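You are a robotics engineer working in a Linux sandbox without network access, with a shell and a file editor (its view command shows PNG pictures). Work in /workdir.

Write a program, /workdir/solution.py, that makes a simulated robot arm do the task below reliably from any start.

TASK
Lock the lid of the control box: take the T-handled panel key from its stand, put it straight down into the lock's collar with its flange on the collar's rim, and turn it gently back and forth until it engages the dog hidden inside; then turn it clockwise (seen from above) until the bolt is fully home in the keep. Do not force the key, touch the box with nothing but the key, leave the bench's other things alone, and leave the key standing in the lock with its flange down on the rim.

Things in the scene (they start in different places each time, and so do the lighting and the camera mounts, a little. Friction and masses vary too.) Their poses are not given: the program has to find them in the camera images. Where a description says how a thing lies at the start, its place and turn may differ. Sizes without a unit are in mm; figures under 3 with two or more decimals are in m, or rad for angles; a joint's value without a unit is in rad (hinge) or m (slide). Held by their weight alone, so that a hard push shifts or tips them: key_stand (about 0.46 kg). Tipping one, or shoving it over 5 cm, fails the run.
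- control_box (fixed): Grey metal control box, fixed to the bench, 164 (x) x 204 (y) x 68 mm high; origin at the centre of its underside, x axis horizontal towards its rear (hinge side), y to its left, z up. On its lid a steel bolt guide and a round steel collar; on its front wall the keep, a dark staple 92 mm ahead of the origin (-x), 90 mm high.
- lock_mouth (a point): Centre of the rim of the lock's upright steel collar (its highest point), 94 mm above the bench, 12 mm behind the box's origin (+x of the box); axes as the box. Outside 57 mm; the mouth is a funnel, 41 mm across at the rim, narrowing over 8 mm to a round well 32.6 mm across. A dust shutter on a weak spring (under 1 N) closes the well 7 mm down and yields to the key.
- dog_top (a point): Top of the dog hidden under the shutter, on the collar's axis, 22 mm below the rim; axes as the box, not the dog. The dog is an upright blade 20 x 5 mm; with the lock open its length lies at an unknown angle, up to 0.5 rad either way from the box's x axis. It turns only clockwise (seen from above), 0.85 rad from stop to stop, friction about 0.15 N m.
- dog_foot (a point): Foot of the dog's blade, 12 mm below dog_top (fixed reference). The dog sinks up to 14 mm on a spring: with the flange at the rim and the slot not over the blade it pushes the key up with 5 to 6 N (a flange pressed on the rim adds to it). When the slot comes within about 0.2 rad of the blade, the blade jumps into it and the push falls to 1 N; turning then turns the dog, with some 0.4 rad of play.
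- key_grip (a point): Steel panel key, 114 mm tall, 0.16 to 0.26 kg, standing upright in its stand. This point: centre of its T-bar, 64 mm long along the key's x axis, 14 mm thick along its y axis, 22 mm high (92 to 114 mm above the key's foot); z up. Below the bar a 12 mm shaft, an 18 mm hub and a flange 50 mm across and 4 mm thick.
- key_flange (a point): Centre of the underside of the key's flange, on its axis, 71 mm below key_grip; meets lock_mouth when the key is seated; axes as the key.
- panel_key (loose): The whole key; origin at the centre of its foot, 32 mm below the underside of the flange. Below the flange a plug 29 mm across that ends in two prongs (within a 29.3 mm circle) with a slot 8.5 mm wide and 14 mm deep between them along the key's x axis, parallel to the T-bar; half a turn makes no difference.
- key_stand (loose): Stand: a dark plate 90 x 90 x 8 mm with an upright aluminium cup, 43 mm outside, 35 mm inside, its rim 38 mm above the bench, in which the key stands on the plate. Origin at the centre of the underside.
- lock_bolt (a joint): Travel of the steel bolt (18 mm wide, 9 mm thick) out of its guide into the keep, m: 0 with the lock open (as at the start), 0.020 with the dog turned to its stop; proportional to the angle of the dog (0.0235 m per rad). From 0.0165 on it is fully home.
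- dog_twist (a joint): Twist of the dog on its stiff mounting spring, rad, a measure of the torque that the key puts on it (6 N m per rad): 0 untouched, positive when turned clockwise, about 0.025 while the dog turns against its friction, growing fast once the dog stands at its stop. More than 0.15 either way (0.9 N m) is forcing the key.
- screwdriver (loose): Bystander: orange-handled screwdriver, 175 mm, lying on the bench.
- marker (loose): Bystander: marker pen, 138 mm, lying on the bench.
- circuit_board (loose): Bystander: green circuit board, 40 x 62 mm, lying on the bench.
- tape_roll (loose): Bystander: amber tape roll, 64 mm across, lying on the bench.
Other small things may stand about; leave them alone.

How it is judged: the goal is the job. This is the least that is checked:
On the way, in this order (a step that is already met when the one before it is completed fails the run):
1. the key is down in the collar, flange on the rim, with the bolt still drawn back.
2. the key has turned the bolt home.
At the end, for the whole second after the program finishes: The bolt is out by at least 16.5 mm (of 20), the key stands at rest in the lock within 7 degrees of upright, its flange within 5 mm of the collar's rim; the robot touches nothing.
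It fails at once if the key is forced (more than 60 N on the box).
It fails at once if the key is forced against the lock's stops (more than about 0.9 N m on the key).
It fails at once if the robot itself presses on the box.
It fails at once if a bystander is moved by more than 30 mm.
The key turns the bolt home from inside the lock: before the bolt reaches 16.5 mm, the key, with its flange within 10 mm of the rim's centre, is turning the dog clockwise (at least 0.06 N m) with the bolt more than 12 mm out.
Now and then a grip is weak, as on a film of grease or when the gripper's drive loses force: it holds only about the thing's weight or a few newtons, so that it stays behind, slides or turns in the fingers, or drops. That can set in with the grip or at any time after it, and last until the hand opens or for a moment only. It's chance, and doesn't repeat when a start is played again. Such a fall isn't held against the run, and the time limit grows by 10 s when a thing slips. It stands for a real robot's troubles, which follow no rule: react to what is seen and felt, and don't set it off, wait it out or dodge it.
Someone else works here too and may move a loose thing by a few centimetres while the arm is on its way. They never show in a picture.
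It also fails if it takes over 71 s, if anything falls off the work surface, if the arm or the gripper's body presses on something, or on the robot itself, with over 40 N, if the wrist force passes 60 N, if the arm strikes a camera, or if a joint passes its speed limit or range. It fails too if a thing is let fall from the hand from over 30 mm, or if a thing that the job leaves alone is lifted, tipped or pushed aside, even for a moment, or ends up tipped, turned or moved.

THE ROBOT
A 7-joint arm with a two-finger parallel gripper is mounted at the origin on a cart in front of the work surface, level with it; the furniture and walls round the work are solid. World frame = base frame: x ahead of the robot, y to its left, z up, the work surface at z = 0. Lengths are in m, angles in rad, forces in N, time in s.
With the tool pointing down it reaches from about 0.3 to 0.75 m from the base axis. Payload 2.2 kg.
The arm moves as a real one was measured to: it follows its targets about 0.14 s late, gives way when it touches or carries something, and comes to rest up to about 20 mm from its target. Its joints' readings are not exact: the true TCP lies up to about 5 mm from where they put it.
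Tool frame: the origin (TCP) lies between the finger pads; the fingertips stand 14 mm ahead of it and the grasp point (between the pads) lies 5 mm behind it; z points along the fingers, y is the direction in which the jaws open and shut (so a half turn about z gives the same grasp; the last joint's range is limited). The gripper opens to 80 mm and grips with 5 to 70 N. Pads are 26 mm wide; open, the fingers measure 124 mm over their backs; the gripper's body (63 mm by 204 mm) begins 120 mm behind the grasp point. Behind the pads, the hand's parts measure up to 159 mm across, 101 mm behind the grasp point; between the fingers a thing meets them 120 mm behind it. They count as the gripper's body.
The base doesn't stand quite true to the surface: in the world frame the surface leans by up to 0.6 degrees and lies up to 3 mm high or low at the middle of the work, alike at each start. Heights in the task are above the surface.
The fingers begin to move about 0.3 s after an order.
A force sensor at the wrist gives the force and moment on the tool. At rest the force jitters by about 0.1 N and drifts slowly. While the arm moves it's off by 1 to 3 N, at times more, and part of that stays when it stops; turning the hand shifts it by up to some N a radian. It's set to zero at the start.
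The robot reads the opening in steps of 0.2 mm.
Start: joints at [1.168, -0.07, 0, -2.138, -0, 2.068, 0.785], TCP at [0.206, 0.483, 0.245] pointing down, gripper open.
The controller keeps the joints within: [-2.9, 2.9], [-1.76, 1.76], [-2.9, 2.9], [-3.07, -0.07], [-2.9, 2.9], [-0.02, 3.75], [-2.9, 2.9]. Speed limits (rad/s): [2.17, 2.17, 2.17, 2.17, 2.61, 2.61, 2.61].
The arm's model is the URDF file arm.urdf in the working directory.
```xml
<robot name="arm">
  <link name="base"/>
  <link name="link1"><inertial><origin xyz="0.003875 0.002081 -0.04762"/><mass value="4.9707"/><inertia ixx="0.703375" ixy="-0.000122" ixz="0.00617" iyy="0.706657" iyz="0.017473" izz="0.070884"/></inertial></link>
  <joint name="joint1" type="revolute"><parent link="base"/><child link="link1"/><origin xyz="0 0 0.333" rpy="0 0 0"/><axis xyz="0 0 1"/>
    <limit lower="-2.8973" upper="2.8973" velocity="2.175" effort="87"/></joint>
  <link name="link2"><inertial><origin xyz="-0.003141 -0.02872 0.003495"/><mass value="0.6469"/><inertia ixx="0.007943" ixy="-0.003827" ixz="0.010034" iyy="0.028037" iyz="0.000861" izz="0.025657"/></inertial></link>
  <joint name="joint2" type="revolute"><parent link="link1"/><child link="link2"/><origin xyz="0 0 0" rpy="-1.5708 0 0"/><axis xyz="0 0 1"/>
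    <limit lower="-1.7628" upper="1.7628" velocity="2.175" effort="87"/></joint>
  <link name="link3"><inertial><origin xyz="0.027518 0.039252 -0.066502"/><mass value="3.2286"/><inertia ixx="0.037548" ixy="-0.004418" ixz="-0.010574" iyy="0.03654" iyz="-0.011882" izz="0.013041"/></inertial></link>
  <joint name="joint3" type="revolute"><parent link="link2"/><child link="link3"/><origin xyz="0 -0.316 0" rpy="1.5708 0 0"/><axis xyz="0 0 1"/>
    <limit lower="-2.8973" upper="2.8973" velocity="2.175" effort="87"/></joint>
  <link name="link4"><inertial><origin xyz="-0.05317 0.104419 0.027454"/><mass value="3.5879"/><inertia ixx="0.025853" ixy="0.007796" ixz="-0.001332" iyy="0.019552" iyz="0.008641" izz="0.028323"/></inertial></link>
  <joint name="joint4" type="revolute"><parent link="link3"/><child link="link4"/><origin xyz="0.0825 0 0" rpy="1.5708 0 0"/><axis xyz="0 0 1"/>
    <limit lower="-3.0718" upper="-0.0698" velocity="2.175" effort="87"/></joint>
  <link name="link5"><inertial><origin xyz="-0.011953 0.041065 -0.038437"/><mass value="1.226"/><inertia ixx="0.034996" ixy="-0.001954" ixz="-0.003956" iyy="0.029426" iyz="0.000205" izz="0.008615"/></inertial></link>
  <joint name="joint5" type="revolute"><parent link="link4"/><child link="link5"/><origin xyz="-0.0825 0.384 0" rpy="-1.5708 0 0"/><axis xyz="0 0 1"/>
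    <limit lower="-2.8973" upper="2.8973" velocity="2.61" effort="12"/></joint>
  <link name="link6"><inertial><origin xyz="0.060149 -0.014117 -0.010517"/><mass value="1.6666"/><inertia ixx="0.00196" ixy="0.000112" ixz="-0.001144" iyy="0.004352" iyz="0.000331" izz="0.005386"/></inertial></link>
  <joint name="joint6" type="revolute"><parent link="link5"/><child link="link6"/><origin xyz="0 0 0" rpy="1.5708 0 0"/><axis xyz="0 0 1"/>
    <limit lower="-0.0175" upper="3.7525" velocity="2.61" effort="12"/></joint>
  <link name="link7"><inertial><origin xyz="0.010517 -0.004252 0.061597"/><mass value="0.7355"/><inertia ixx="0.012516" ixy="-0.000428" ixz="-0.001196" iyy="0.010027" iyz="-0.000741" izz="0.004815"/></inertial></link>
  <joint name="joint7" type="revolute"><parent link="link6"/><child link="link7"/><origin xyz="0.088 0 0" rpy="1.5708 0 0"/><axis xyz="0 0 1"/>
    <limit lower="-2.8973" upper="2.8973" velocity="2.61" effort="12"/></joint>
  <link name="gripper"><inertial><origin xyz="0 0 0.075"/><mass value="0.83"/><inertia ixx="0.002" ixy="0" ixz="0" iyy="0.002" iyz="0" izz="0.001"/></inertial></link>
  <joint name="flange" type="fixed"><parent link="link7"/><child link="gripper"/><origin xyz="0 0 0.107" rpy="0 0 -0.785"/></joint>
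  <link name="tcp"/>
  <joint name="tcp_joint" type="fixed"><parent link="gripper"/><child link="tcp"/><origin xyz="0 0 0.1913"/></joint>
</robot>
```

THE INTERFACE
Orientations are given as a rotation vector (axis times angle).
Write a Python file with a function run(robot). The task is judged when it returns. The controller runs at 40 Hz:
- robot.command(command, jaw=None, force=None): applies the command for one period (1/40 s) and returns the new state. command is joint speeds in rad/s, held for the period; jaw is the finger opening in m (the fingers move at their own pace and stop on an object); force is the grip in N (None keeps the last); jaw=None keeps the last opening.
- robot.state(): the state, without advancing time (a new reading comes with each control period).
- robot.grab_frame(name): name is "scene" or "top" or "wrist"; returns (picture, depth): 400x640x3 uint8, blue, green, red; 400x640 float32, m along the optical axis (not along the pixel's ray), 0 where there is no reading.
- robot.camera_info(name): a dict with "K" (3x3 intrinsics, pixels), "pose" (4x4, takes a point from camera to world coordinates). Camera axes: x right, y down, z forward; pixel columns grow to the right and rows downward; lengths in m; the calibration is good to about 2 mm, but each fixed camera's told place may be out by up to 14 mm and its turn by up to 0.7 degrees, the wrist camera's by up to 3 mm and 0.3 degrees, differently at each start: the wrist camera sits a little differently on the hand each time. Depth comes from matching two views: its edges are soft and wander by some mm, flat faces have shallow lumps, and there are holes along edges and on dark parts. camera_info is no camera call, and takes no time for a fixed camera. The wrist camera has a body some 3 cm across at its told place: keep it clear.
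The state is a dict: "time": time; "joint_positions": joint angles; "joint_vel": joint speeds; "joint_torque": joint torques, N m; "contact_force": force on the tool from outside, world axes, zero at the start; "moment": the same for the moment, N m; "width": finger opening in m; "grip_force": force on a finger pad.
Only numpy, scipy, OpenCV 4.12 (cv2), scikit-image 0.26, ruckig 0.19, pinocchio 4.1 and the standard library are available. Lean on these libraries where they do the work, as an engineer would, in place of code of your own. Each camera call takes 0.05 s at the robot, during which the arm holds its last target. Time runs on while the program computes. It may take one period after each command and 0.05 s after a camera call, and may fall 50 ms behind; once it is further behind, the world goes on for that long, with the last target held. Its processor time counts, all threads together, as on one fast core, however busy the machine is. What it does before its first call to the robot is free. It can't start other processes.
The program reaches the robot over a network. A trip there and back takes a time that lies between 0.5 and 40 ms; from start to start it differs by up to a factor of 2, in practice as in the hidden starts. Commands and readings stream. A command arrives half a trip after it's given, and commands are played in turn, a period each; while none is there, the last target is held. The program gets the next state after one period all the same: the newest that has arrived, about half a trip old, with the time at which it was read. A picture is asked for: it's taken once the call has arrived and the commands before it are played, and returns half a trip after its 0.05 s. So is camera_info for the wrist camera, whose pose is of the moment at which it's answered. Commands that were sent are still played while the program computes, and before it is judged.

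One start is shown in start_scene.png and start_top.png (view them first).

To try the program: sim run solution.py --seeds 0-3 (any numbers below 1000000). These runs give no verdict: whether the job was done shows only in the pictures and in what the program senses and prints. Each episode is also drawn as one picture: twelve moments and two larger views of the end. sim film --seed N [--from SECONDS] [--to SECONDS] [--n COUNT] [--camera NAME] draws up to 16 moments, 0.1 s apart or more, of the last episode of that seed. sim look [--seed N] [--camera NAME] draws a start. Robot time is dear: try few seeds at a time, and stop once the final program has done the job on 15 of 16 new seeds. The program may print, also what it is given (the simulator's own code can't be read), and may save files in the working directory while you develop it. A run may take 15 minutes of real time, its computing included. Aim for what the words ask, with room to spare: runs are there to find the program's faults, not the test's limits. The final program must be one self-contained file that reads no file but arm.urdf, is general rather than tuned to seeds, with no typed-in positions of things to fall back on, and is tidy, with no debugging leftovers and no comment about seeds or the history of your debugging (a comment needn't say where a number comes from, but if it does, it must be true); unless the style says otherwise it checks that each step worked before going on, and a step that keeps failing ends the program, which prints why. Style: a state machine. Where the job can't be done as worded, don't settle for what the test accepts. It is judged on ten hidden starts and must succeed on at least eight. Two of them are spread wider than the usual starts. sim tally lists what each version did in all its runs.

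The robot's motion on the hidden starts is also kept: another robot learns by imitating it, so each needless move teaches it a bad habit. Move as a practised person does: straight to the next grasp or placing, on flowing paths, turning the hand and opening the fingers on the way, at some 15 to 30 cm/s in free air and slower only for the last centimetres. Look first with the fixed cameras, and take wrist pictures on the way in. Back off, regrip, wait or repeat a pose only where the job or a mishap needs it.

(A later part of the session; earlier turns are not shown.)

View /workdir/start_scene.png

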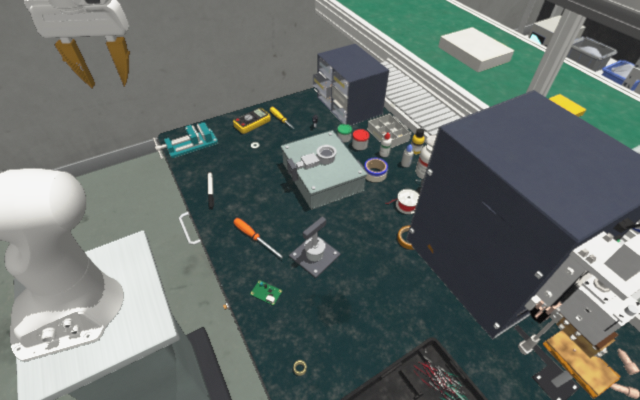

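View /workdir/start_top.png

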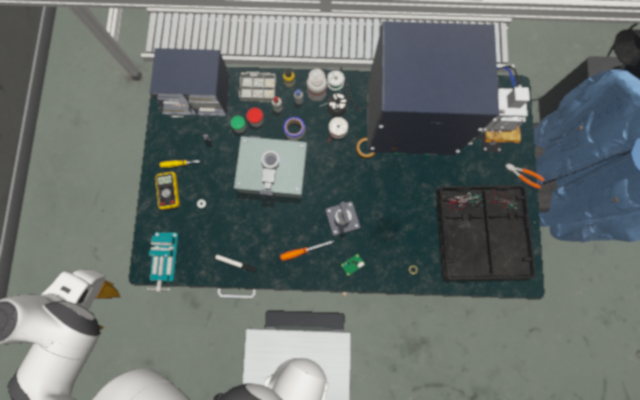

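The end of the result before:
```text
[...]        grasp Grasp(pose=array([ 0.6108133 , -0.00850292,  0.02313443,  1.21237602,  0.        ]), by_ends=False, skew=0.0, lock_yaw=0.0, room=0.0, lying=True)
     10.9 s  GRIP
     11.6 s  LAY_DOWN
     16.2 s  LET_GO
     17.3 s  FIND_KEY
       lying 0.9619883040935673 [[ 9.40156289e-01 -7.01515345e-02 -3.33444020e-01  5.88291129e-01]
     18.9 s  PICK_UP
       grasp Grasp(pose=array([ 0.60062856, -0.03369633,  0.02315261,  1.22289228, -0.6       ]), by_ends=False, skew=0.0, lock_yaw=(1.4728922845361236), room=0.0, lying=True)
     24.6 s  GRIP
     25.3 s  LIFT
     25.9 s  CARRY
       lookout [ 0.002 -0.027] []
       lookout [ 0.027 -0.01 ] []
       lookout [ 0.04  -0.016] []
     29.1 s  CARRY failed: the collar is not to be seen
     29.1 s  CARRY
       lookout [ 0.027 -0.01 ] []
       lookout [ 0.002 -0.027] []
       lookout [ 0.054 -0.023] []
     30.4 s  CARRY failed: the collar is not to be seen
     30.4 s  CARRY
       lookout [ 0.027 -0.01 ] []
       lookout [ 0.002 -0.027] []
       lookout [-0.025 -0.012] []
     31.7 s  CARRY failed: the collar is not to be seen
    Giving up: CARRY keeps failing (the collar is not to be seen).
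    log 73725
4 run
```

```bash
cd /workdir; wc solution.py; sed -n 1,620p solution.py
```

```bash
cd /workdir; sed -n 621,1300p solution.py
```

```text
 1281  7209 62527 solution.py
"""Lock the control box: fetch the panel key, seat it in the collar, engage the dog, turn the bolt home.

A hand pose is (x, y, z, yaw, tilt): the grasp point, the heading of the tool's x axis and the
hand's lean about the jaw axis. A key frame has its origin at the centre of the T-bar.
"""
from collections import deque
from dataclasses import dataclass
from enum import Enum, auto
from itertools import islice, product

import cv2
import numpy as np
import pinocchio as pin
import ruckig
from scipy import ndimage
from scipy.optimize import least_squares
from scipy.spatial import cKDTree

DT = 0.025
UP = np.array([0.0, 0.0, 1.0, 0.0, 0.0])

# Sizes of the things, m. Distances along the key are from the centre of its T-bar.
BAR_LENGTH, BAR_THICKNESS, BAR_TOP = 0.064, 0.014, 0.011
SHAFT, FLANGE, FOOT = (np.array([0.0, 0.0, z]) for z in (-0.037, -0.071, -0.103))
FLANGE_RADIUS, PLUG_LENGTH = 0.025, 0.032
BAR_IN_STAND = 0.111
LID_HEIGHT, RIM_HEIGHT, LOCK_OFFSET = 0.068, 0.094, 0.012
RIM_RADIUS, WELL_RADIUS, FUNNEL_DEPTH = 0.0245, 0.0163, 0.008
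KEY_WEIGHT = 2.1                  # N
FINGER_FLANK = 0.011              # tool x of the fingers' faces that the wrist camera sees

# Angles of the key from the box's x axis, rad, anticlockwise.
ENTRY_ANGLE, BACK_ANGLE, FORTH_ANGLE, LAST_ANGLE = 0.15, 0.42, -0.95, -1.78
DOG_TRAVEL = 0.85
FREE_TORQUE = 0.05                # N m that the key takes without the dog

FAST, NEAR = 0.28, 0.08           # m/s in free air and over the last centimetres
GRIP_FORCE, FEEL_FORCE, SEAT_FORCE = 50.0, 4.0, 8.5
CLEARANCE = 0.018                 # between the hand and the furniture
STAND_OFF = 0.048                 # of the grasp point from the bar at the last look
CARRY_HEIGHT = 0.035              # of the key's foot over the rim

# ---------------------------------------------------------------- the arm

MODEL = pin.buildModelFromUrdf("arm.urdf")
DATA = MODEL.createData()
TCP, WRIST = MODEL.getFrameId("tcp"), MODEL.getFrameId("gripper")
GRASP_POINT = np.array([0.0, 0.0, -0.005])
SENSOR = np.array([0.0, 0.0, -0.186])                  # the wrist flange, from the grasp point
WILLINGNESS = np.array([1, 1, 0.01, 1, 1, 1, 1.0])    # the elbow's swivel is hardly used

# The arm acts like springs and dampers in its joints and at its wrist flange, with dry friction.
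JOINT_SPRING = np.diag([40.0, 30, 50, 25, 35, 25, 10])
JOINT_DAMPER = np.diag([4.0, 6, 5, 5, 3, 2, 1])
WRIST_SPRING = np.diag([400.0, 400, 400, 15, 15, 15])
WRIST_DAMPER = np.diag([37.0, 37, 37, 2, 2, 2])
JOINT_FRICTION = np.array([0.9, 1.3, 0.6, 0.85, 1.05, 0.5, 0.38])
LAG = 0.1


def wrap(angle, period=2 * np.pi):
    return (angle + period / 2) % period - period / 2


def make_frame(position, rotation):
    frame = np.eye(4)
    frame[:3, :3], frame[:3, 3] = rotation, position
    return frame


def hand_frame(pose):
    return make_frame(pose[:3], pin.rpy.rpyToMatrix(np.pi, pose[4], pose[3]))


def hand_yaw(frame):
    return np.arctan2(frame[0, 1], -frame[1, 1])


def heading(frame):
    return np.arctan2(frame[1, 0], frame[0, 0])


def transform(frame, points):
    return points @ frame[:3, :3].T + frame[:3, 3]


def forward(q):
    """The frame at the grasp point."""
    pin.framesForwardKinematics(MODEL, DATA, q)
    frame = DATA.oMf[TCP].homogeneous.copy()
    frame[:3, 3] += frame[:3, :3] @ GRASP_POINT
    return frame


def jacobian(q, frame_id=TCP):
    return pin.computeFrameJacobian(MODEL, DATA, q, frame_id, pin.LOCAL_WORLD_ALIGNED).copy()


def inverse(pose, q, rounds):
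    goal = hand_frame(pose)
    for _ in range(rounds):
        now, jac = forward(q), jacobian(q)
        error = np.r_[goal[:3, 3] - now[:3, 3], pin.log3(goal[:3, :3] @ now[:3, :3].T)]
        weighted = jac * WILLINGNESS
        unswivel = np.array([0, 0, -0.02 * (q[2] - np.clip(q[2], -0.04, 0.04)), 0, 0, 0, 0])
        q = q + unswivel + weighted.T @ np.linalg.solve(weighted @ jac.T + 1e-5 * np.eye(6), error - jac @ unswivel)
    return q


def last_joint(place, yaw):
    """The last joint's angle for an upright hand."""
    return np.arctan2(place[1], place[0]) + 0.785 - yaw


def attains(q, pose):
    return (np.abs(forward(q) - hand_frame(pose)).max() < 0.003 and q[3] < -0.7
            and np.all(q > MODEL.lowerPositionLimit + 0.06) and np.all(q < MODEL.upperPositionLimit - 0.06))


def reachable(pose, wrist_roll=1.1):
    q = np.array([np.arctan2(pose[1], pose[0]), 0.2, 0.0, -2.1, 0.0, 2.3, last_joint(pose, pose[3])])
    for tilt in np.linspace(0.0, pose[4], 2 + int(abs(pose[4]) / 0.2)):
        q = inverse(np.r_[pose[:4], tilt], q, 3)
    return attains(q, pose) and abs(q[4]) < wrist_roll


class Arm:
    """Moves the hand by overlapping jerk-limited strokes, making up for the arm's friction and sag."""

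    def __init__(self, robot):
        self.robot = robot
        self.state = robot.state()
        self.history = deque([self.state], maxlen=8)
        self.q_ref = self.q_due = self.q_sent = self.state["joint_positions"].copy()
        self.goal = np.r_[self.frame[:3, 3], hand_yaw(self.frame), 0.0]
        self.pose = self.goal.copy()
        self.strokes, self.clock, self.velocity = [], 0.0, np.zeros(5)
        self.trim, self.assist = np.zeros(7), np.zeros(7)
        self.spring = JOINT_SPRING
        self.yielding = False           # in contact, position errors are left alone
        self.push = self.load = 0.0     # N: pressed down by the hand, carried by the hand
        self.jaw = 0.08

    @property
    def frame(self):
        return forward(self.state["joint_positions"])

    @property
    def yaw(self):
        return self.pose[3] + wrap(hand_yaw(self.frame) - self.pose[3])

    def recent(self, name, count):
        return np.mean([state[name] for state in list(self.history)[-count:]], axis=0)

    def vertical_stiffness(self):
        row = jacobian(self.q_ref)[2]
        return 1.0 / (row @ np.linalg.solve(self.spring, row))

    def add_stroke(self, shift, speed, accel, initial_speed=0.0):
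        """Lay a stroke over those under way; its speeds and acceleration are in shares of the shift."""
        job, profile = ruckig.InputParameter(1), ruckig.Trajectory(1)
        job.current_velocity, job.target_position = [initial_speed], [1.0]
        job.max_velocity, job.max_acceleration = [speed], [accel]
        job.max_jerk = [accel * (40.0 if initial_speed else 7.0)]
        ruckig.Ruckig(1).calculate(job, profile)
        self.strokes.append((self.clock, shift, profile))
        self.goal = self.goal + shift

    def start(self, goal, speed):
        shift = goal - self.goal
        twist = last_joint(goal, goal[3]) - last_joint(self.goal, self.goal[3])
        length, angle = max(np.linalg.norm(shift[:3]), 1e-6), max(*np.abs(shift[3:]), abs(twist), 1e-6)
        rate = 1.5 if max(abs(goal[4]), abs(self.goal[4])) < 0.5 else 0.9
        self.add_stroke(shift, min(speed / length, rate / angle), min(0.8 / length, 4.0 / angle))

    def brake(self):
        self.strokes, self.goal = [], self.pose.copy()
        self.add_stroke(0.1 * self.velocity, 10.0, 70.0, initial_speed=10.0)

    def remaining(self):
        left = self.goal - self.pose
        return np.linalg.norm(np.r_[left[:3], 0.1 * left[3:]])

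    def run(self, until=0.0, watch=None):
        """Go on until the goal is no further than `until`, calling `watch` each period."""
        while self.strokes and self.remaining() > until:
            self.step()
            if watch:
                watch()

    def move(self, goal, speed, until=0.0, watch=None):
        self.start(goal, speed)
        self.run(until, watch)

    def wait(self, seconds):
        for _ in range(round(seconds / DT)):
            self.step()

    def step(self):
        self.clock += DT
        self.strokes = [s for s in self.strokes if self.clock - s[0] < s[2].duration]
        pose = self.goal - sum(shift * (1.0 - profile.at_time(self.clock - begun)[0][0])
                               for begun, shift, profile in self.strokes)
        self.pose, self.velocity = pose, (pose - self.pose) / DT
        q, q_before = self.state["joint_positions"], self.q_ref
        self.q_ref = np.clip(inverse(self.pose, q_before, 2),
                             MODEL.lowerPositionLimit + 0.03, MODEL.upperPositionLimit - 0.03)

        jac = jacobian(q, WRIST)
        self.spring = JOINT_SPRING + jac.T @ WRIST_SPRING @ jac
        damper = JOINT_DAMPER + jac.T @ WRIST_DAMPER @ jac
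        speed = (self.q_ref - self.q_due) / (LAG + DT)
        accel = ((self.q_ref - q_before) / DT - speed) / (LAG + DT)
        if not self.yielding:
            self.trim += 3.0 * DT * self.spring @ (self.q_due - q) / (1 + speed @ speed / 0.09)
            self.trim = np.clip(self.trim, -4.0, 4.0)
        assist = (0.88 * JOINT_FRICTION * np.tanh((self.q_ref - q) / 0.003)
                  + (damper - LAG * self.spring) @ speed + pin.crba(MODEL, DATA, q) @ accel
                  + self.load * jac[2])
        self.assist += 0.5 * (assist - self.assist)
        torque = self.trim + self.assist - self.push * jacobian(q)[2]
        command = (self.q_ref + np.linalg.solve(self.spring, torque) - self.q_sent) / DT
        command /= max(1.0, np.abs(command).max() / 1.9)
        self.q_sent = self.q_sent + command * DT
        self.record(self.robot.command(command, jaw=self.jaw, force=GRIP_FORCE))

    def record(self, state):
        """Take in a reading; q_due is where the lagging arm should be by then."""
        elapsed = state["time"] - self.state["time"]
        self.q_due = self.q_ref + (self.q_due - self.q_ref) * np.exp(-elapsed / (LAG + DT))
        self.state = state
        if elapsed > 0:
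            self.history.append(state)


# ---------------------------------------------------------------- seeing

def pixel_rays(intrinsics):
    rows, columns = np.mgrid[:400, :640]
    pixels = np.stack([columns, rows, np.ones_like(rows)], axis=-1)
    return (pixels @ np.linalg.inv(intrinsics).T).astype(np.float32)


def clusters(points, cell, broad=False):
    """Split points into groups that hang together seen from above; `broad` drops thin parts such as walls."""
    if len(points) == 0:
        return []
    index = np.floor(points[:, :2] / cell).astype(int)
    index -= index.min(axis=0)
    grid = np.zeros(index.max(axis=0) + 1, bool)
    grid[tuple(index.T)] = True
    if broad:
        grid = ndimage.binary_dilation(ndimage.binary_erosion(grid, np.ones((3, 3))), np.ones((5, 5)))
    labels, count = ndimage.label(grid, np.ones((3, 3)))
    labels = labels[tuple(index.T)]
    return [points[labels == k] for k in range(1, count + 1)]


def near(points, centre, radius):
    return points[np.hypot(points[:, 0] - centre[0], points[:, 1] - centre[1]) < radius]


def between(points, low, high):
    return points[(points[:, 2] > low) & (points[:, 2] < high)]


def long_axis(points):
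    """Heading of a group of points seen from above, and its spreads across and along."""
    variances, axes = np.linalg.eigh(np.cov(points[:, :2].T))
    return np.arctan2(axes[1, 1], axes[0, 1]), np.sqrt(np.abs(variances))


def fit_plane(points, tolerances):
    """Coefficients of z = a x + b y + c through most of the points."""
    design = np.c_[points[:, :2], np.ones(len(points))]
    plane = np.array([0.0, 0.0, np.median(points[:, 2])])
    for tolerance in tolerances:
        inside = np.abs(design @ plane - points[:, 2]) < tolerance
        plane = np.linalg.lstsq(design[inside], points[inside, 2], rcond=None)[0]
    return plane


def bench_cloud(robot, name):
    """What a fixed camera sees in front of the robot, with heights measured from the bench."""
    info, depth = robot.camera_info(name), robot.grab_frame(name)[1]
    points = transform(info["pose"], (pixel_rays(info["K"]) * depth[..., None])[depth > 0])
    points = near(between(points[points[:, 0] > 0.27], -0.05, 0.6), (0, 0), 1.0)
    plane = fit_plane(between(near(points, (0, 0), 0.8), -0.04, 0.04)[::11], (0.012, 0.006, 0.003))
    points[:, 2] -= points[:, :2] @ plane[:2] + plane[2]
    return points[points[:, 2] > 0.006]


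def find_box(points):
    """The lock's place and the box's heading as (x, y, yaw), or None."""
    for lid in clusters(between(points, LID_HEIGHT - 0.007, LID_HEIGHT + 0.007), 0.006):
        centre, sides, degrees = cv2.minAreaRect(lid[:, :2].astype(np.float32))
        if len(lid) < 800 or min(sides) < 0.15 or max(sides) > 0.25:
            continue
        top = between(near(points, centre, 0.1), LID_HEIGHT - 0.01, RIM_HEIGHT + 0.01)

        def front_height(yaw):
            """The bolt and its guide raise a strip from the collar to the box's front."""
            x, y = ((top[:, :2] - centre) @ pin.rpy.rpyToMatrix(0, 0, yaw)[:2, :2]).T
            strip = top[(x < -0.058) & (x > -0.09) & (np.abs(y) < 0.018), 2]
            return np.percentile(strip, 75) if len(strip) else 0.0

        yaw = max(np.radians(degrees + np.array([0, 90, 180, 270])), key=front_height)
        return np.r_[centre + LOCK_OFFSET * np.array([np.cos(yaw), np.sin(yaw)]), wrap(yaw)]
    return None


def find_standing_key(points):
    """The frame of the key in its stand, or None."""
    top = BAR_IN_STAND + BAR_TOP
    band = between(near(points, (0, 0), 0.82), top - 0.022, top + 0.012)
    walls = between(points, top + 0.02, top + 0.1)
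    cell = lambda p: np.floor(p[:, 0] / 0.008) * 1000 + np.floor(p[:, 1] / 0.008)
    beside_walls = np.unique(cell(walls))[:, None] + [-1001, -1000, -999, -1, 0, 1, 999, 1000, 1001]
    best = None
    for bar in clusters(band[~np.isin(cell(band), beside_walls)], 0.005):
        if len(bar) < 20:
            continue
        yaw, (across, along) = long_axis(bar)
        if (across < 0.0075 and 0.009 < along < 0.025 and along > 2 * across
                and np.percentile(bar[:, 2], 90) < top + 0.005 and (best is None or len(bar) > best[0])):
            best = len(bar), make_frame([*bar[:, :2].mean(axis=0), BAR_IN_STAND], pin.rpy.rpyToMatrix(0, 0, yaw))
    return best and best[1]


def thin_out(points, cell):
    """One point for each well-filled cube."""
    keys = np.floor(points / cell).astype(int) @ [1, 1000, 1000000]
    _, group, counts = np.unique(keys, return_inverse=True, return_counts=True)
    means = np.stack([np.bincount(group, column) for column in points.T], axis=1) / counts[:, None]
    return means[counts >= 5]


def solid_distance(excess):
    """Signed distance to a block, given by how much a point exceeds it along each axis."""
    return np.linalg.norm(np.maximum(excess, 0), axis=-1) + np.minimum(excess.max(axis=-1), 0)


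def key_distance(points):
    """Signed distance to the key of points in its frame."""
    distance = solid_distance(np.abs(points) - [0.029, 0.004, 0.008]) - 0.003
    radial = np.hypot(points[..., 0], points[..., 1])
    for radius, top, bottom in ((0.006, -0.011, -0.067), (0.025, -0.067, -0.071), (0.0145, -0.071, -0.103)):
        axial = np.abs(points[..., 2] - (top + bottom) / 2) - (top - bottom) / 2
        distance = np.minimum(distance, solid_distance(np.stack([radial - radius, axial], axis=-1)))
    return distance


def fit_key(points, eye, frame):
    """Fit the key's shape to points that show its side from `eye`; returns (share of them on it, frame)."""
    points = points[::1 + len(points) // 400]
    probes = np.r_[np.zeros((1, 3)), 1e-4 * np.eye(3)][:, None]
    for scale in np.geomspace(0.015, 0.0015, 16):
        local = transform(np.linalg.inv(frame), points)
        distance, *probed = key_distance(local + probes)
        normals = (probed - distance).T / 1e-4
        facing = normals @ ((eye - frame[:3, 3]) @ frame[:3, :3]) > -0.05
        slopes = np.c_[normals, np.cross(local, normals)]
        weighted = slopes.T * facing / (1 + (distance / scale) ** 2) ** 2
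        change = np.linalg.solve(weighted @ slopes + np.diag([1, 1, 1, 0.002, 0.002, 0.002]), weighted @ distance)
        frame = frame @ pin.exp6(change).homogeneous
    return np.mean(facing & (np.abs(distance) < 0.002)), frame


def find_lying_key(points, eye, earlier):
    """Fit a lying key to what stands out from the points seen earlier; returns (share that fits, frame or None)."""
    known = cKDTree(earlier).query(points, distance_upper_bound=0.014)[0] < np.inf
    fits = []
    for group in clusters(points[~known], 0.008):
        if len(group) > 250 and 0.04 < np.linalg.norm(np.ptp(group, axis=0)) < 0.2:
            flange = between(group, group[:, 2].max() - 0.008, 1.0).mean(axis=0) - [0, 0, 0.021]
            for yaw in np.arange(12) * np.pi / 6:
                axes = pin.rpy.rpyToMatrix(np.pi / 2 + 0.22, 0.0, yaw)
                share, frame = fit_key(group, eye, make_frame(flange - axes @ FLANGE, axes))
                whole = np.ptp(np.percentile(group @ frame[:3, 2], (1, 99))) > 0.072
                fits.append((share if whole else 0.7 * share, frame))
    return max(fits, key=lambda fit: fit[0], default=(0.0, None))


@dataclass
class View:
    """A wrist picture. Its points, the fingers left out, are in the hand's frame."""
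    picture: np.ndarray
    depth: np.ndarray
    fingers: np.ndarray
    points: np.ndarray
    hand: np.ndarray


class WristCamera:
    def __init__(self, robot, arm):
        self.robot, self.arm = robot, arm
        info = robot.camera_info("wrist")
        self.intrinsics = info["K"]
        self.mount = np.linalg.inv(arm.frame) @ info["pose"]
        self.rays = pixel_rays(info["K"]) @ self.mount[:3, :3].T.astype(np.float32)
        self.calibrate()

    def calibrate(self):
        """Correct the camera's place on the hand so that the open fingers appear where they are."""
        depth = self.robot.grab_frame("wrist")[1]
        close = (depth > 0) & (depth < 0.22)
        x, y, _ = between(self.rays[close] * depth[close, None] + self.mount[:3, 3], -0.03, 0.005).T
        pads = y[(np.abs(x) < 0.006) & (np.abs(y) < 0.047)]
        flanks = x[(np.abs(y) > 0.044) & (x > 0.004)]
        if min((pads > 0).sum(), (pads < 0).sum(), len(flanks)) > 30:
            middle = (np.median(pads[pads > 0]) + np.median(pads[pads < 0])) / 2
            self.mount[:2, 3] -= np.median(flanks) - FINGER_FLANK, middle

    def look(self):
        before = self.arm.state
        picture, depth = self.robot.grab_frame("wrist")
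        self.arm.record(self.robot.state())
        delay = np.clip((self.arm.state["time"] - before["time"] - 0.055) / 2, 0.0, 0.03)
        hand = forward(before["joint_positions"] + delay * before["joint_vel"])
        orange = cv2.inRange(cv2.cvtColor(picture, cv2.COLOR_BGR2HSV), (8, 120, 40), (30, 255, 255))
        fingers = cv2.dilate(orange * (depth < 0.22), np.ones((3, 3), np.uint8)) > 0
        usable = (depth > 0) & ~fingers
        return View(picture, depth, fingers, self.rays[usable] * depth[usable, None] + self.mount[:3, 3], hand)

    def solid_points(self, view):
        """A picture's points in the hand's frame without the smear along edges in depth."""
        depth = np.where(view.depth > 0, view.depth, cv2.medianBlur(view.depth, 3))
        smooth = cv2.morphologyEx(depth, cv2.MORPH_GRADIENT, np.ones((3, 3))) < 0.013 * depth
        usable = smooth & ~view.fingers
        return self.rays[usable] * depth[usable, None] + self.mount[:3, 3]

    def would_show(self, view, held, pose, point, radius):
        """Whether a level disc is in sight from a pose, past the fingers and key as they stand in `view`."""
        angles = np.linspace(0, 2 * np.pi, 16, endpoint=False)
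        ring = point + radius * np.c_[np.cos(angles), np.sin(angles), 0 * angles]
        image = transform(np.linalg.inv(hand_frame(pose) @ self.mount), ring) @ self.intrinsics.T
        u, v = (image[:, :2] / image[:, 2:]).astype(int).T
        if min(u.min(), v.min()) < 20 or u.max() > 620 or v.max() > 380:
            return False
        seen = transform(np.linalg.inv(held), self.rays[v, u] * view.depth[v, u, None] + self.mount[:3, 3])
        return not view.fingers[v, u].any() and len(between(near(seen, (0, 0), 0.035), -0.075, 0.02)) == 0

    def fit_circle(self, view, frame, radius, reach, dark_inside):
        """Slide a circle (in the xy plane of `frame`, given in the hand's frame) onto the picture's edges.

        Returns the centre in the hand's frame, or None if too little of the circle shows.
        """
        projection = self.intrinsics @ (np.linalg.inv(self.mount) @ frame)[:3]
        angles = np.linspace(0, 2 * np.pi, 72, endpoint=False)
        ring = radius * np.c_[np.cos(angles), np.sin(angles)]
        steps = np.linspace(-reach, reach, 2 * round(reach / 0.00025) + 1)
        shifts = np.stack(np.meshgrid(steps, steps), axis=-1).reshape(-1, 1, 2)
        image = (shifts + ring) @ projection[:, :2].T + projection[:, 3]
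        pixels = (image[..., :2] / image[..., 2:]).astype(np.float32)
        middle = len(shifts) // 2
        seen = cv2.remap(view.depth, pixels[middle:middle + 1], None, cv2.INTER_NEAREST,
                         borderValue=0.01)[0]
        shown = (seen == 0) | (seen > image[middle, :, 2] - 0.02)
        if shown.mean() < 0.4:
            return None
        outward = pixels[middle] - pixels[middle].mean(axis=0)
        outward /= np.linalg.norm(outward, axis=1, keepdims=True)
        grey = np.log(cv2.cvtColor(view.picture, cv2.COLOR_BGR2GRAY).astype(np.float32) + 20)
        grey = cv2.GaussianBlur(grey, (0, 0), 0.7)
        du, dv = (cv2.remap(cv2.Sobel(grey, -1, *order), pixels, None, cv2.INTER_LINEAR)
                  for order in ((1, 0), (0, 1)))
        radial = du * outward[:, 0] + dv * outward[:, 1]
        edge = (radial if dark_inside else np.abs(radial)) - np.abs(du * outward[:, 1] - dv * outward[:, 0])
        score = np.sqrt(np.maximum(edge[:, shown], 0)).mean(axis=1)
        shift = shifts[score.argmax(), 0]
        print("   circle", radius, shown.mean().round(2), score.max().round(2), np.median(score).round(2), shift * 1e3)
        if score.max() < 0.5 or np.abs(shift).max() >= reach:
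            return None
        return transform(frame, np.r_[shift, 0.0])

    def find_bar(self, view, guess, radius):
        """The frame of the key whose bar lies near the frame `guess`, both in the hand's frame.

        Returns (frame, length of bar that shows), or None.
        """
        points = view.points[np.abs(view.points[:, 2] - guess[2, 3]) < 0.09]
        points = between(near(transform(np.linalg.inv(guess), points), (0, 0), radius), -0.009, 0.027)
        for bar in sorted(clusters(points, 0.002, broad=True), key=len, reverse=True):
            if len(bar) < 150:
                break
            plane = fit_plane(bar, (0.01, 0.004, 0.002))
            top = bar[np.abs(bar[:, :2] @ plane[:2] + plane[2] - bar[:, 2]) < 0.0025]
            yaw, (across, along) = long_axis(top)
            if across > 0.0065 or along > 0.023 or along < 1.3 * across or len(top) < 0.5 * len(bar):
                continue
            yaw = wrap(yaw, np.pi)
            slope = plane[:2] @ [np.cos(yaw), np.sin(yaw)]
            axes = pin.rpy.rpyToMatrix(0.0, -np.arctan(slope), yaw)
            low, high = np.percentile(top @ axes, (0.7, 99.3), axis=0)
            centre = np.r_[(low + high)[:2] / 2, np.median(top @ axes[:, 2]) - BAR_TOP]
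            # Of the bar's two ends, the one turned away from the camera reads short.
            camera = transform(np.linalg.inv(guess), self.mount[:3, 3]) @ axes - centre
            centre[0] -= np.clip(0.003 * camera[0] / camera[2], -0.0013, 0.0013)
            return guess @ make_frame(axes @ centre, axes), high[0] - low[0]
        return None

    def find_rim(self, view, guess):
        """The centre of the collar's rim from depth, within a few centimetres of `guess`, or None."""
        points = between(near(transform(view.hand, view.points[::2]), guess, 0.065), 0.05, RIM_HEIGHT + 0.012)
        if len(points) < 1000:
            return None
        rim = points[points[:, 2] > np.percentile(points[:, 2], 30) + RIM_HEIGHT - LID_HEIGHT - 0.003]
        if len(rim) < 150:
            return None
        fit = least_squares(lambda c: np.hypot(*(rim[:, :2] - c).T) - RIM_RADIUS,
                            np.median(rim[:, :2], axis=0), loss="soft_l1", f_scale=0.003)
        on_ring = np.abs(fit.fun) < 0.005
        return np.r_[fit.x, np.median(rim[on_ring, 2])] if on_ring.mean() > 0.75 else None

    def find_well(self, view, guess):
        """The centre of the rim from the dark edge of the well, within millimetres of `guess`, or None."""
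        sink = np.array([0.0, 0.0, FUNNEL_DEPTH])
        frame = np.linalg.inv(view.hand) @ make_frame(guess - sink, np.eye(3))
        centre = self.fit_circle(view, frame, WELL_RADIUS, 0.005, dark_inside=True)
        return None if centre is None else transform(view.hand, centre) + sink


# ---------------------------------------------------------------- planning

TILTS = (0.0, 0.12, -0.12, 0.22, -0.22, 0.32, -0.32, 0.42, -0.42)
SKEWS = (0.0, 0.25, -0.25, 0.5, -0.5, 0.7, -0.7)


def hand_blocks(jaw):
    """Lower and upper corners of blocks that hold the fingers, the body, the camera and the wrist."""
    pad, tip, back = jaw / 2, jaw / 2 + 0.012, jaw / 2 + 0.022
    return np.array([[[-0.013, pad, -0.030], [0.013, tip, 0.019]],
                     [[-0.013, -tip, -0.030], [0.013, -pad, 0.019]],
                     [[-0.016, -back, -0.101], [0.016, back, -0.030]],
                     [[-0.032, -0.080, -0.120], [0.032, 0.080, -0.101]],
                     [[-0.032, -0.102, -0.190], [0.032, 0.102, -0.120]],
                     [[0.000, -0.022, -0.190], [0.088, 0.022, -0.148]],
                     [[-0.048, -0.048, -0.360], [0.085, 0.048, -0.186]]])


def clearance(poses, obstacles, jaw):
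    """The least room round the hand over some poses. The fingers, aimed by eye, need a centimetre less."""
    blocks, least = hand_blocks(jaw)[:, :, None], 1.0
    for pose in poses:
        frame = hand_frame(pose)
        points = near(obstacles, transform(frame, np.array([0, 0, -0.13])), 0.2)
        points = (points - frame[:3, 3]) @ frame[:3, :3]
        excess = np.maximum(blocks[:, 0] - points, points - blocks[:, 1])
        distance = solid_distance(excess)
        distance[:3] += 0.01
        least = distance.min(initial=least)
    return least


def route(start, end, obstacles, jaw):
    """The corners, none or one, of the way between two poses that keeps clear of obstacles and the base."""
    def radially(pose, distance):
        return np.r_[pose[:2] * (1 + distance / np.hypot(*pose[:2])), pose[2:]]

    def room(corners):
        path = np.vstack([np.linspace(a, b, 12) for a, b in zip([start, *corners], [*corners, end])])
        return min(clearance(path, obstacles, jaw), np.hypot(path[:, 0], path[:, 1]).min() - 0.28)

    options = [[], [radially((start + end) / 2, 0.07)]]
    options += [[radially(pose, -pull)] for pull in (0.06, 0.12) for pose in (start, end)]
    wanted = min(CLEARANCE, clearance([start, end], obstacles, jaw) - 0.002)
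    for corners in options:
        if room(corners) >= wanted:
            return corners
    return max(options, key=room)


def backed_off(pose, distance):
    return np.r_[pose[:3] - distance * hand_frame(pose)[:3, 2], pose[3:]]


@dataclass
class Grasp:
    pose: np.ndarray
    by_ends: bool           # jaws on the bar's ends rather than on its sides
    skew: float             # how far the closing jaws swivel the key in its stand
    lock_yaw: float = 0.0   # the hand's yaw when the key lies along the box's x axis
    room: float = 0.0
    lying: bool = False     # on the shaft of a fallen key: leaning to stand it up, or upright to move it

    @property
    def opening(self):
        return 0.08 if self.by_ends else 0.036 if self.lying else 0.048 + 0.012 * abs(self.skew)

    @property
    def width(self):
        """The opening to expect in the grip; the soft pads give way, most of all to the round shaft."""
        return BAR_LENGTH - 0.002 if self.by_ends else 0.008 if self.lying else BAR_THICKNESS - 0.002

    def clearance(self, obstacles):
        poses = [self.pose, backed_off(self.pose, 0.09), self.pose + 0.12 * UP]
        return clearance(poses, obstacles, self.opening)


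def choose_grasp(key, lock, box_yaw, in_lock, part_turned, present_yaw, obstacles):
    """The handiest grasp that clears the furniture and lets the wrist turn the key all the way, or None."""
    place = key[:3, 3]
    can_swivel = not in_lock and len(near(obstacles, place, BAR_LENGTH / 2 + 0.005)) == 0
    middle = -0.6 if part_turned else 0.3
    angle = middle + wrap(heading(key) - box_yaw - middle, np.pi)
    options = []
    for quarter, tilt, skew in product(range(-4, 5), TILTS, SKEWS if can_swivel else [0.0]):
        yaw, by_ends = heading(key) + quarter * np.pi / 2 + skew, quarter % 2 == 1
        if abs(last_joint(place, yaw)) > 3.0 or (by_ends and skew):
            continue
        for half_turns in [0] if in_lock else [-1, 0, 1]:
            lock_yaw = yaw - skew - angle + half_turns * np.pi
            if max(abs(last_joint(lock, lock_yaw + a)) for a in (BACK_ANGLE, LAST_ANGLE)) < 3.0:
                cost = (0.3 * abs(yaw - present_yaw) + 0.4 * abs(lock_yaw + ENTRY_ANGLE - yaw) * (not in_lock)
                        + 12 * abs(tilt) + 5 * abs(skew) + 4 * by_ends)
                options.append((cost, Grasp(np.r_[place, yaw, tilt], by_ends, skew, lock_yaw)))
    best = None
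    for _, grasp in sorted(options, key=lambda option: option[0]):
        least = 0.0 if best is None else min(best.room + 0.003, CLEARANCE)
        if clearance([grasp.pose], obstacles, grasp.opening) < least:
```

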